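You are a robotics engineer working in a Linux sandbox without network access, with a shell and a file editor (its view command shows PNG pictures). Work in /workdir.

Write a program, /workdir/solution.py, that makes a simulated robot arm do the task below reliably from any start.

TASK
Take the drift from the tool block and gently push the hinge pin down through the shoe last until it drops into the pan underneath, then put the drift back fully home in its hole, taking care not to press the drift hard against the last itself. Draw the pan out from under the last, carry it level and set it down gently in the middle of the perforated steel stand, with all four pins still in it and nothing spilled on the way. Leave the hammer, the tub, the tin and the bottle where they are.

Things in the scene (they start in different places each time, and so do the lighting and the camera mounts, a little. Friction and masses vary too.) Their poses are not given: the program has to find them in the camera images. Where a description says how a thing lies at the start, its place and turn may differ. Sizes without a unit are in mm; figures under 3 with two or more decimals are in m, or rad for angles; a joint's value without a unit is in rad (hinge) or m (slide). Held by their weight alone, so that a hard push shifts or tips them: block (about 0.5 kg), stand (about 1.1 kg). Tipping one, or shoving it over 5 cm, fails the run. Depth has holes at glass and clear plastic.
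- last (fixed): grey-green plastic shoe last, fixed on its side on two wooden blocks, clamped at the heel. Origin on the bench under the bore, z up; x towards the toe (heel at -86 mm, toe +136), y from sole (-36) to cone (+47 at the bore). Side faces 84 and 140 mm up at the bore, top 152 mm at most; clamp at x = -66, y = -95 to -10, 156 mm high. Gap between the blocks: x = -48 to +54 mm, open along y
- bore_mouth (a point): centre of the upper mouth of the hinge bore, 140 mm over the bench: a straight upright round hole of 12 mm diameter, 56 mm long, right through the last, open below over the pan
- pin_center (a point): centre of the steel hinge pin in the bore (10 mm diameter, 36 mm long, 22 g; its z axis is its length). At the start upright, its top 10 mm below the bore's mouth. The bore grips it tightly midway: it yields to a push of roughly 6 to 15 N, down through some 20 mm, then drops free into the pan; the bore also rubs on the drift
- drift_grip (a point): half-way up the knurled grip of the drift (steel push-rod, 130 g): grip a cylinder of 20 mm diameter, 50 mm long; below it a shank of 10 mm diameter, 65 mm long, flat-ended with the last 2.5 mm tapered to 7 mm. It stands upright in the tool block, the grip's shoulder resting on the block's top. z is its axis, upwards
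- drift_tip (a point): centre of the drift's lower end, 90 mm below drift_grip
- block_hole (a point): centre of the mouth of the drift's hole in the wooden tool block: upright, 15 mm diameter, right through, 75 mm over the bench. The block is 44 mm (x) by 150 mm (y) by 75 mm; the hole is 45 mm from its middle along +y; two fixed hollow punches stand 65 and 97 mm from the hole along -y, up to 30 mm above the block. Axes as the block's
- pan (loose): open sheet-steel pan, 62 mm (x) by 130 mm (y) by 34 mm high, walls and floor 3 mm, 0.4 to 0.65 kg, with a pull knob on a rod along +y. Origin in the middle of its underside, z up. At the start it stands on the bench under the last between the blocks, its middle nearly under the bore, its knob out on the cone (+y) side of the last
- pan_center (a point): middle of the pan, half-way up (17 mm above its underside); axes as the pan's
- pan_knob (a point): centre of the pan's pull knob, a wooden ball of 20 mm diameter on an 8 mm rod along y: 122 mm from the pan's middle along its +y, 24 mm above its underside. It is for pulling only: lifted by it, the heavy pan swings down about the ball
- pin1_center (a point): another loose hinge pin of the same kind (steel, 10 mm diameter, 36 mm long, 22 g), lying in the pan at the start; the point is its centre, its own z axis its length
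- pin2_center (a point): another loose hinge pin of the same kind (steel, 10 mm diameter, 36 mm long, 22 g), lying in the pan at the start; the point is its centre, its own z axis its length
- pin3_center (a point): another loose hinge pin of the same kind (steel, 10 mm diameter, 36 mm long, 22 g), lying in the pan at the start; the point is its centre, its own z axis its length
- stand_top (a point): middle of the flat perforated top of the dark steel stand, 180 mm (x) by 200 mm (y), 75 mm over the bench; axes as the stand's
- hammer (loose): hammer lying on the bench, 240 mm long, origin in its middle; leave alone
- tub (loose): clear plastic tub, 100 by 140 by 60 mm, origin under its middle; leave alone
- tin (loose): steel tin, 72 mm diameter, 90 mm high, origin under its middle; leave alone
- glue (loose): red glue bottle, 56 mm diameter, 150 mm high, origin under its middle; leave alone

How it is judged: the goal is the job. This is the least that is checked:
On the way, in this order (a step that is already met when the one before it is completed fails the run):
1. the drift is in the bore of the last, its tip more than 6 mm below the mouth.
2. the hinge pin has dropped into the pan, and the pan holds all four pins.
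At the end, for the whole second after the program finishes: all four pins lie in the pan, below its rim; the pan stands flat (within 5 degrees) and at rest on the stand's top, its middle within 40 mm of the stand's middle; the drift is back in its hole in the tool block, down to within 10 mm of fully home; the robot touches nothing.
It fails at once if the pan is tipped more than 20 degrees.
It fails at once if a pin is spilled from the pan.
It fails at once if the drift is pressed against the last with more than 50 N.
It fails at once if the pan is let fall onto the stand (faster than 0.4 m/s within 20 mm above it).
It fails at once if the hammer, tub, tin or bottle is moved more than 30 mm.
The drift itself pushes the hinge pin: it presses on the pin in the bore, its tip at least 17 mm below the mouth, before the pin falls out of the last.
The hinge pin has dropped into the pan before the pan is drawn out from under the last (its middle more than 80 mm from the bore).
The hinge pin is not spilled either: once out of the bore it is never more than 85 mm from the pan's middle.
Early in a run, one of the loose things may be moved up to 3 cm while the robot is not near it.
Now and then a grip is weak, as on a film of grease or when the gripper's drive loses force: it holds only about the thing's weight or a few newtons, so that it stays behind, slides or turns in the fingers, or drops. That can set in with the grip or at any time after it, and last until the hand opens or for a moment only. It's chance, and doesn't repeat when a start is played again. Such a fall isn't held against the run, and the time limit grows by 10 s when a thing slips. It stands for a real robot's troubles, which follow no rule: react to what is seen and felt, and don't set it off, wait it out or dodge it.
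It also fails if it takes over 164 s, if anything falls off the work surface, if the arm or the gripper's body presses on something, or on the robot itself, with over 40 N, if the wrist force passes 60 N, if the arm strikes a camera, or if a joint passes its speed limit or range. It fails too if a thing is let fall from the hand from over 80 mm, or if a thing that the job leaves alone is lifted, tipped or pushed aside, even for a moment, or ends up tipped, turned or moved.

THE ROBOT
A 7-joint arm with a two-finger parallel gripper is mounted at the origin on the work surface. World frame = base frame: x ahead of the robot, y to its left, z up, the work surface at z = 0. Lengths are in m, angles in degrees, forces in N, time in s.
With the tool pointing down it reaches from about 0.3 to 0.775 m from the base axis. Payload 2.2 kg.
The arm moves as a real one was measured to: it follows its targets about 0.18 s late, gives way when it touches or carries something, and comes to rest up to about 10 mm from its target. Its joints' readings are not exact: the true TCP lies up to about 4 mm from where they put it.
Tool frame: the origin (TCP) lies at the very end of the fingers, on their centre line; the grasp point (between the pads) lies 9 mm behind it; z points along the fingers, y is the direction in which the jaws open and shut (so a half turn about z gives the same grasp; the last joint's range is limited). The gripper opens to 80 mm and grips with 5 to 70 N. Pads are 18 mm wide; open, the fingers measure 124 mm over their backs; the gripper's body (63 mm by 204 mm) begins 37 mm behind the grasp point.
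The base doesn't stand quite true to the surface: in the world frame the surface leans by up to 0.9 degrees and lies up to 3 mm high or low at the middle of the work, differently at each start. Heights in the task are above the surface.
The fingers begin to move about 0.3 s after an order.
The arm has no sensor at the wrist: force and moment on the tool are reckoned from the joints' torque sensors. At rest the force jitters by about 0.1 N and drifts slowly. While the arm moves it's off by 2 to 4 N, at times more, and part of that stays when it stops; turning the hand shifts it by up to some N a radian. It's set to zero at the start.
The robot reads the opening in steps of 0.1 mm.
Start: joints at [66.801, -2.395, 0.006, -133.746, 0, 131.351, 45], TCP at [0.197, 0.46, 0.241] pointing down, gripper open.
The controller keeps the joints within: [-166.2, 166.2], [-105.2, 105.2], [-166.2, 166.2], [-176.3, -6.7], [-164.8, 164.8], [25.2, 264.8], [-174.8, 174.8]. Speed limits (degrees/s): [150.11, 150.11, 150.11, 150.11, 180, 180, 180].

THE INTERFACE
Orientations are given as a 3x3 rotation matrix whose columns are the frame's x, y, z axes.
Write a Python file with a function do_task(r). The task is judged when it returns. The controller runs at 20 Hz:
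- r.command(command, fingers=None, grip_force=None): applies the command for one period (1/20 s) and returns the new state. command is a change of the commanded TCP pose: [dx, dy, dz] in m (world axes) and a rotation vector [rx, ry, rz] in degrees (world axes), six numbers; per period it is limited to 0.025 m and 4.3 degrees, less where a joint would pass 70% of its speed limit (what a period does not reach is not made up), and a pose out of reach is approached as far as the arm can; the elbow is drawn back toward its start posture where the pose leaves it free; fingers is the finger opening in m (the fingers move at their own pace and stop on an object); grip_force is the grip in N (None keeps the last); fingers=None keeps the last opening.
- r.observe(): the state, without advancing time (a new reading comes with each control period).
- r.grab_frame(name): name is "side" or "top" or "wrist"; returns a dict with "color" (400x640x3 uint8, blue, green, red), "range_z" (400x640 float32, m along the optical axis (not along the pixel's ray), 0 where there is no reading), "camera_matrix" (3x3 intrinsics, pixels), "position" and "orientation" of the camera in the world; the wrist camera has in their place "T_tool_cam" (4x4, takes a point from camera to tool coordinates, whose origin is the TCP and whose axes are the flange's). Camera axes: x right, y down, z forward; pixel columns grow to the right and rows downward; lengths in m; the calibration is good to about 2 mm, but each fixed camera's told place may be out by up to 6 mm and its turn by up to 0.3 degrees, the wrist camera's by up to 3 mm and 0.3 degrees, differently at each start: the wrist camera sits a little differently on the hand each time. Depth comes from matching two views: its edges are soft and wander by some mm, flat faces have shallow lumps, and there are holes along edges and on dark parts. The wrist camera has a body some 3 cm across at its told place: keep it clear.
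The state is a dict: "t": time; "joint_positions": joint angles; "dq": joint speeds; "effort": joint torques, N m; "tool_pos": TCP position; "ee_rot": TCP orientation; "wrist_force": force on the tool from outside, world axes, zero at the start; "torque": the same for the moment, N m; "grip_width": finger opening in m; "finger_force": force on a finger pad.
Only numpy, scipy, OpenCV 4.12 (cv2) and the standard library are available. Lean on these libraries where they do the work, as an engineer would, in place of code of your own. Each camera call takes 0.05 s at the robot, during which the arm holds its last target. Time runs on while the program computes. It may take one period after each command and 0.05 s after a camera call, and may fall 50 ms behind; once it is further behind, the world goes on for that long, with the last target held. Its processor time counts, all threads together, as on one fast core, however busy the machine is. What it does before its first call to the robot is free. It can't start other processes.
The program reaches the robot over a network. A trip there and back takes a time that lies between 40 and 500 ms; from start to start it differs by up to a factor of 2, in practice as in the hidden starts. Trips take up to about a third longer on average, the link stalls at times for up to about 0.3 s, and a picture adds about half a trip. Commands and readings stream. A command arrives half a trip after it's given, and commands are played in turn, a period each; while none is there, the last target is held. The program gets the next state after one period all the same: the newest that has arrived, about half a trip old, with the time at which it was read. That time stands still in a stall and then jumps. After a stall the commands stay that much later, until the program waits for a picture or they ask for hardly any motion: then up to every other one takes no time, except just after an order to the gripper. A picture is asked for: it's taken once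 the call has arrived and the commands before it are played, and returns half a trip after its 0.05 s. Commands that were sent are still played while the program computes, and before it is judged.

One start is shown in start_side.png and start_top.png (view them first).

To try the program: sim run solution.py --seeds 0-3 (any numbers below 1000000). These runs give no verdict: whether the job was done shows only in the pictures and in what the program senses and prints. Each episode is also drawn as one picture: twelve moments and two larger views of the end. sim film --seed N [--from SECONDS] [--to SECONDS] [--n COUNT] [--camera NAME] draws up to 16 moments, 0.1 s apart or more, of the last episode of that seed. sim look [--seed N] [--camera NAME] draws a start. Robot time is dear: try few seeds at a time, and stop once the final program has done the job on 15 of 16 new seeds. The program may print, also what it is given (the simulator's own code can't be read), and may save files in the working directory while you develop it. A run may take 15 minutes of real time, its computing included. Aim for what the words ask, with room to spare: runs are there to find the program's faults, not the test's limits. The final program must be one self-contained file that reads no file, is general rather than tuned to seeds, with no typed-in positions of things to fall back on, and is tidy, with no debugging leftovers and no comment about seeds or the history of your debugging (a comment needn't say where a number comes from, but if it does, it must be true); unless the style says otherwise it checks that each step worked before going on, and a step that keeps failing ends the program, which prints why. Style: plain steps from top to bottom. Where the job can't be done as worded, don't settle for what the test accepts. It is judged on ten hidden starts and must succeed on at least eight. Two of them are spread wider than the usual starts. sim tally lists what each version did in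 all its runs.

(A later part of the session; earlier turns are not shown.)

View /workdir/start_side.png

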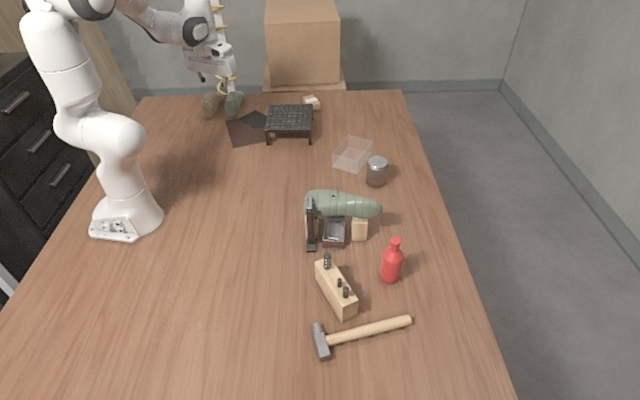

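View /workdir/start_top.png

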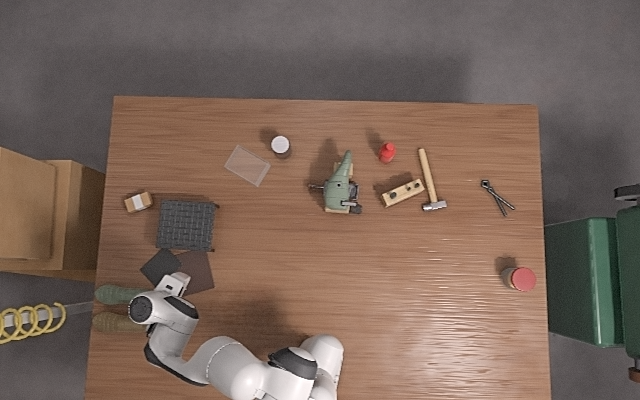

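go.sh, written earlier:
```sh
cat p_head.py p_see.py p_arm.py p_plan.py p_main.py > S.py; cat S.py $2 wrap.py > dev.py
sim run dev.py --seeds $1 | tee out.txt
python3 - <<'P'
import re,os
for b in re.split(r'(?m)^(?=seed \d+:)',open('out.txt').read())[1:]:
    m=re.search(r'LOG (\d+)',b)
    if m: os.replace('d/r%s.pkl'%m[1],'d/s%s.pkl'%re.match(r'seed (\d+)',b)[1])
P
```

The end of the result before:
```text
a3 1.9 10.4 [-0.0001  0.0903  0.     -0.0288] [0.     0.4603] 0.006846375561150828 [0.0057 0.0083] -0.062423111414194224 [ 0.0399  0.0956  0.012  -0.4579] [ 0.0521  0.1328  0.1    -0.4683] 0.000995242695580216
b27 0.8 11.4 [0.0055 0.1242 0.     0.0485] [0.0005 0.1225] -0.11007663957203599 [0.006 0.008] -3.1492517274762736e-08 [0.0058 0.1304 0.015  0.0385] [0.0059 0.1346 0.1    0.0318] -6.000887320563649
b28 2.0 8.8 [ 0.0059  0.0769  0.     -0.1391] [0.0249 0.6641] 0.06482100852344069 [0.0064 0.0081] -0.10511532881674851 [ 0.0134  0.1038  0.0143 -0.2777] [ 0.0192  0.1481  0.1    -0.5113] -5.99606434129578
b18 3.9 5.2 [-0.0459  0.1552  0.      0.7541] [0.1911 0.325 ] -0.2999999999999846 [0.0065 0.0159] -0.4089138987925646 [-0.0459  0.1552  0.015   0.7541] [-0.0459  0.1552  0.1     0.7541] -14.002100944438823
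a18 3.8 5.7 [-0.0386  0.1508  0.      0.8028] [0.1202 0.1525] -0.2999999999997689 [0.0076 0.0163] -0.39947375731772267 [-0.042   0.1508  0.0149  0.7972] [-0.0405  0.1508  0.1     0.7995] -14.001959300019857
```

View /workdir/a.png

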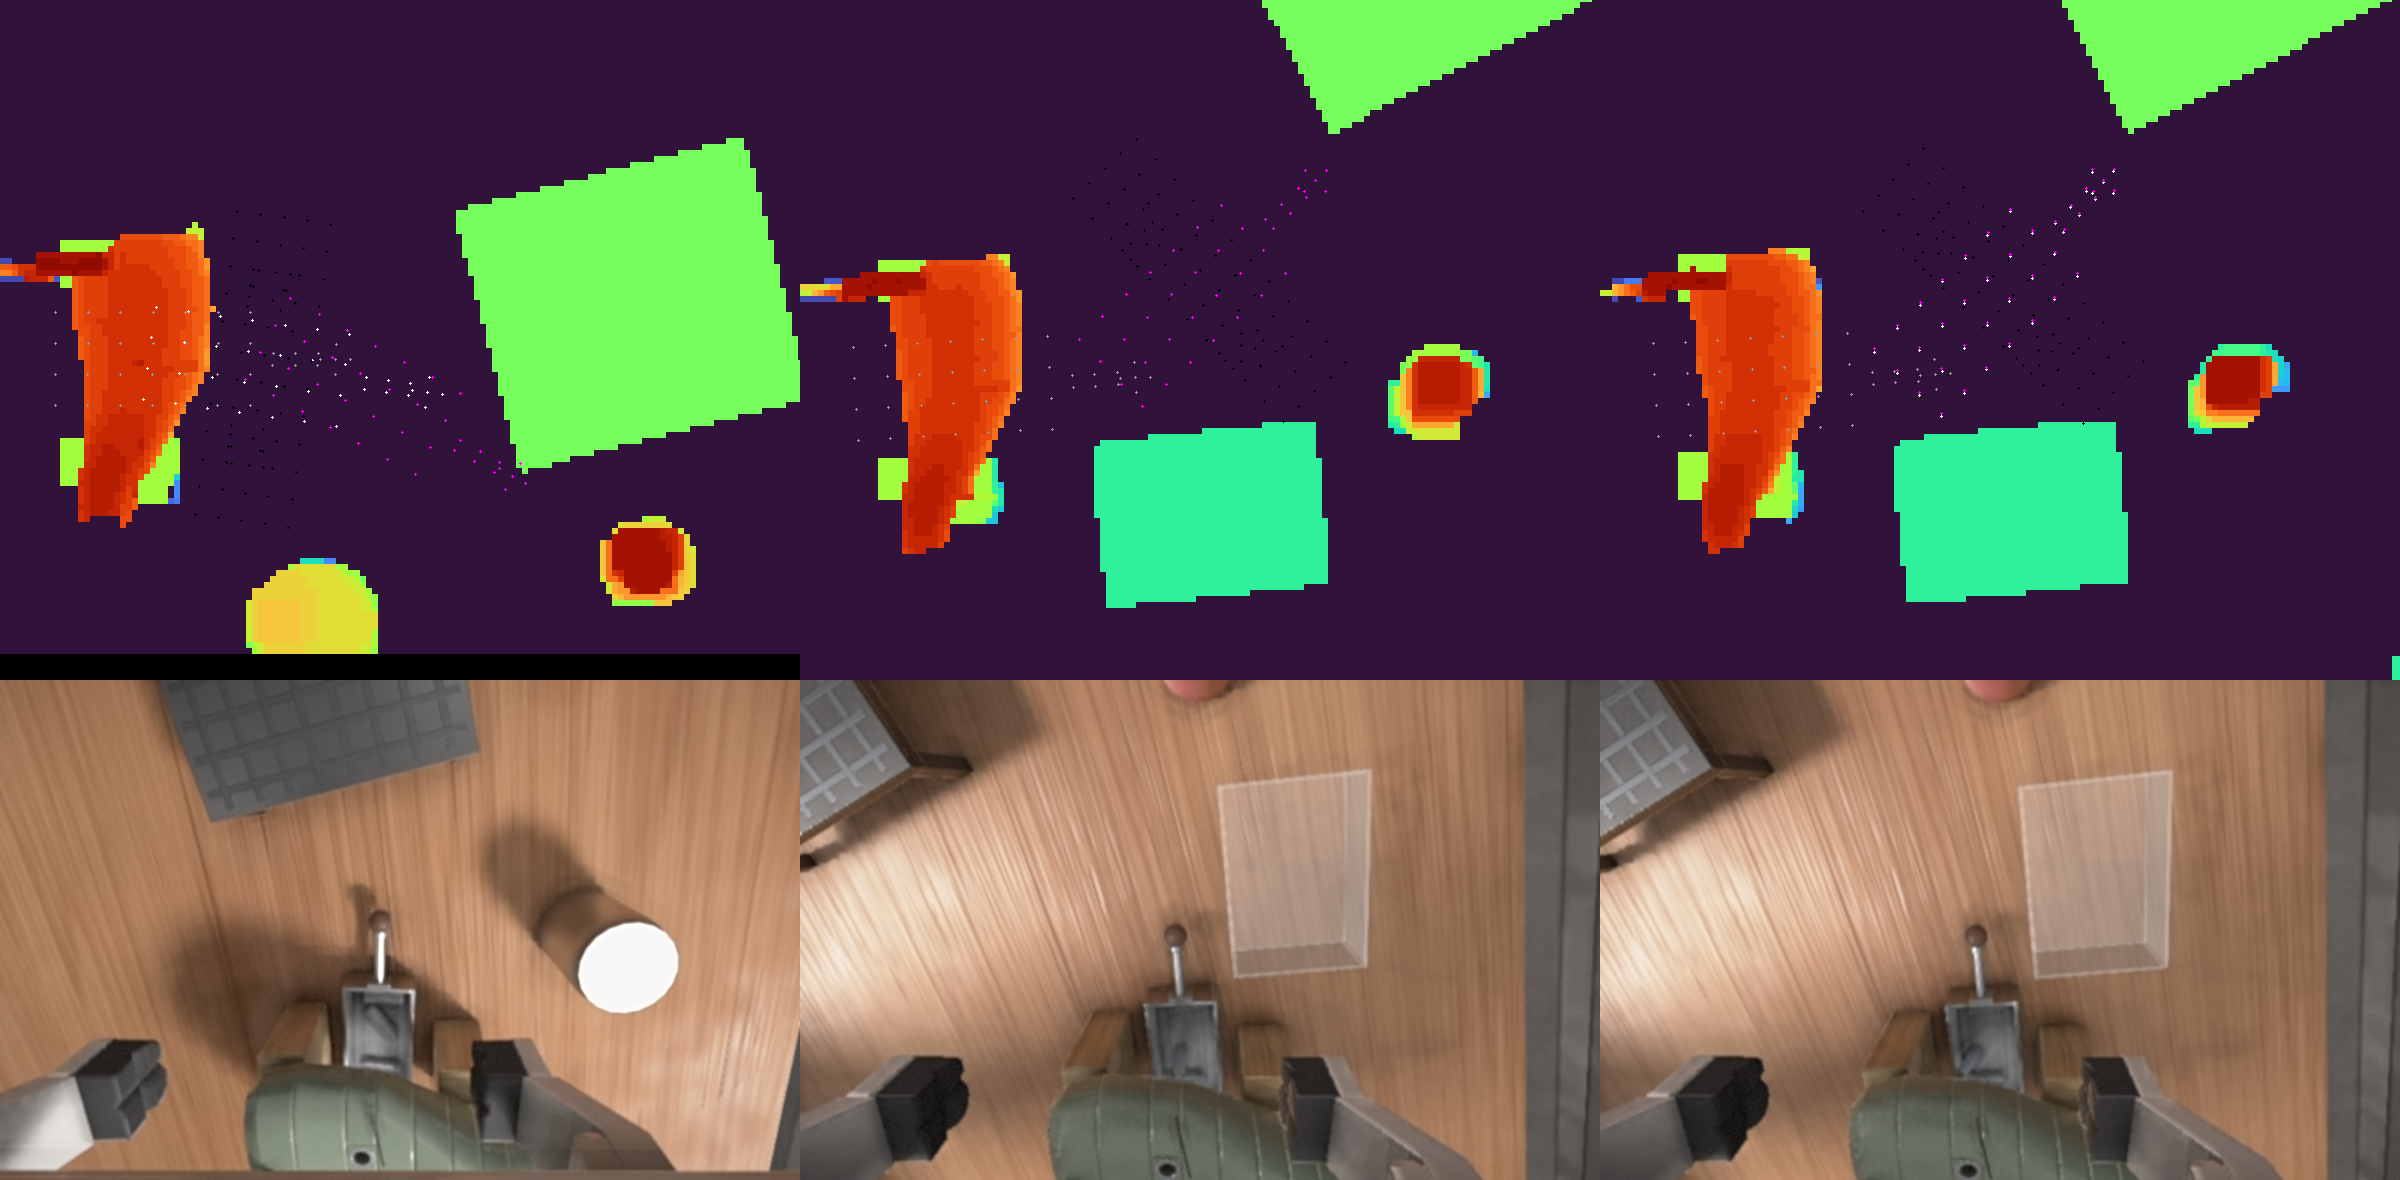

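```bash
cd /workdir; cat > h_drop.py <<'E'
_n=[0]
def HOOK(w,c,f,g):
    a=_ARM[0]
    if _n[0]==0 and a.gripped=='drift' and a.goal[2,3]>.25 and abs(c[1])>.002: _n[0]=1
    if _n[0]:
        _n[0]+=1
        if _n[0]<12: f=.024
    return c,f,g
E
cat >> wrap.py <<'E'
_trace(None,'find_lying_drift',lambda o,*a:(None if o is None else flatten(o),))
E
bash go.sh 28,27 | grep -v -E "measure|drawn|find_mouth"; bash go.sh 12,33 h_drop.py | grep -v -E "drawn|find_mouth"
```

```text
seed 28: ran (101.52 s, 7.04 s of it while the program computed)
  peaks (forces smoothed over 0.04 s; joint_speed as a share of its limit): {'wrist_N': 8.56, 'joint_speed': 0.32}
  printed:
    [12.8]    . settle [-0.2 -0.2  0.6]
    [14.1]    . take 0
    [25.0]    . settle [ 0.2  1.1 -0.5]
    [31.6]    . push_pin 48.3
    [31.6] The hinge pin is pushed out.
    [40.9]    . settle [-0.5 -0.7 -0.2]
    [42.6] The drift missed the block; aiming again.
    [45.8]    . settle [-0.8  0.2  0.1]
    [53.4] The drift is back home.
    [60.5]    . __init__ [-0.0002  0.0126  0.     -0.014 ] 10.1 out [-0.0089  0.0718  0.      0.2831] [-0.      0.0887] 0.09 low [-0.0109  0.1171  0.0496  0.8167] high [-0.0007  0.1385  0.1     0.912 ] [0.0215 0.011 ] -0.39
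    [66.9]    . settle [ 0.3 -0.  -0.6]
    [72.6]    . settle [-0.9  0.6 -1.9]
    [76.5]    . __init__ [-0.01    0.0702  0.      0.2552] 10.2 out [-0.01    0.0702  0.      0.2552] [-0.      0.0023] 0.0 low [-0.017   0.1203  0.05    0.8552] high [-0.0121  0.1405  0.1     0.9297] [0.0192 0.0109] -0.4
    [76.5]    . plan_carry [-0.0405  0.335   0.1     0.6981]
    [82.8]    . settle [-0.1 -0.8  0. ]
    [86.8]    . settle [-0.6 -0.  -5. ]
    [99.4] The pan is on the stand, 4 mm from its middle.
    [99.4] All pins lie below the rim; they cover as much of the floor as 4.2 pins.
    [99.4] Done.
    LOG 180570177906
seed 27: ran (109.56 s, 5.18 s of it while the program computed)
  peaks (forces smoothed over 0.04 s; joint_speed as a share of its limit): {'wrist_N': 6.4, 'joint_speed': 0.42}
  printed:
    [13.1]    . settle [-0.1 -0.4  0.7]
    [14.6]    . take -30
    [24.5]    . settle [-0.4  0.3 -0.5]
    [31.3]    . push_pin 46.2
    [31.3] The hinge pin is pushed out.
    [42.5]    . settle [-0.5 -0.8 -0.2]
    [50.7] The drift is back home.
    [58.9]    . __init__ [ 0.0088  0.0126  0.     -0.    ] 11.5 out [0.0056 0.1259 0.     0.0452] [0.0006 0.1112] -0.11 low [0.0056 0.1311 0.015  0.0354] high [0.0056 0.1348 0.1    0.0286] [0.006 0.008] -0.0
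    [63.9]    . settle [-0.3  0.8 -0.5]
    [70.5]    . settle [-0.5  0.5 -1.6]
    [75.0]    . __init__ [0.004  0.1271 0.     0.0033] 13.4 out [0.004  0.1271 0.     0.0033] [0. 0.] -0.0 low [ 0.0042  0.131   0.015  -0.0018] high [ 0.0043  0.1337  0.1    -0.0055] [0.006 0.008] -0.0
    [75.0]    . plan_carry [-0.2637  0.4222  0.1     0.    ]
    [81.6]    . settle [ 0.5 -1.9 -0.3]
    [86.1]    . settle [ 0.4 -0.  -0.9]
    [100.3] The pan is on the stand, 6 mm from its middle.
    [102.8]    . settle [-1.3 -0.3  1. ]
    [107.5] All pins lie below the rim; they cover as much of the floor as 3.8 pins.
    [107.5] Done.
    LOG 180586298597
2 run
seed 12: ran (35.9 s, 6.02 s of it while the program computed)
  peaks (forces smoothed over 0.04 s; joint_speed as a share of its limit): {'wrist_N': 3.28, 'joint_speed': 0.31}
  printed:
    [14.2]    . settle [-1.5  0.9 -0.3]
    [15.8]    . take 0
    [18.0]    . measure 0.8 [-3.4 -0.4 80.2] 0.4
    [21.9]    . measure 1.7 [81.7 -0.1 -6.1] -57.2
    [22.0] Setback: the drift slipped out of the fingers.
    [25.7]    . find_lying_drift None
    [29.7]    . find_lying_drift [ 0.4191 -0.1483  0.0114 -1.3614]
    [33.1]    . find_lying_drift [ 0.422  -0.1439  0.0151 -1.3615]
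    [33.1] Stopped: there is no room for the hand at the drift.
    LOG 342989373846
seed 33: ran (77.81 s, 6.09 s of it while the program computed)
  peaks (forces smoothed over 0.04 s; joint_speed as a share of its limit): {'wrist_N': 39.48, 'joint_speed': 0.32}
  printed:
    [13.2]    . settle [-0.3 -0.2  0.8]
    [15.0]    . take 0
    [17.3]    . measure 0.3 [-1.1 -0.2 80.7] 0.7
    [21.6]    . measure 2.4 [83.1 -1.2 -3.4] -57.2
    [21.6] Setback: the drift slipped out of the fingers.
    [25.2]    . find_lying_drift [ 0.4737 -0.1603  0.0118 -1.5079]
    [28.7]    . find_lying_drift [ 0.4726 -0.161   0.0124 -1.487 ]
    [37.7]    . settle [ 0.4  0.1 -1.8]
    [44.6]    . measure 4.8 [85.8  0.8 -1.6] -57.3
    [51.3]    . measure 26.9 [110.4   1.3 -22.7] -56.2
    [57.6]    . settle [ 0.  -0.3 -0.4]
    [60.3]    . measure 0.0 [110.4   1.4 -22.8] -56.2
    [64.7]    . measure 0.1 [110.1   2.1 -23.5] -56.2
    [66.9]    . measure 0.1 [110.1   2.2 -23.5] -56.2
    [69.1]    . measure 0.0 [110.1   2.5 -23.4] -56.2
    [71.4]    . measure 0.0 [110.1   2.6 -23.1] -56.2
    [73.6]    . measure 0.1 [110.2   2.6 -22.4] -56.3
    [76.0]    . measure 0.0 [110.3   2.8 -22. ] -56.3
    [76.0] Stopped: the hinge pin does not yield.
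    LOG 342860054201
2 run
```

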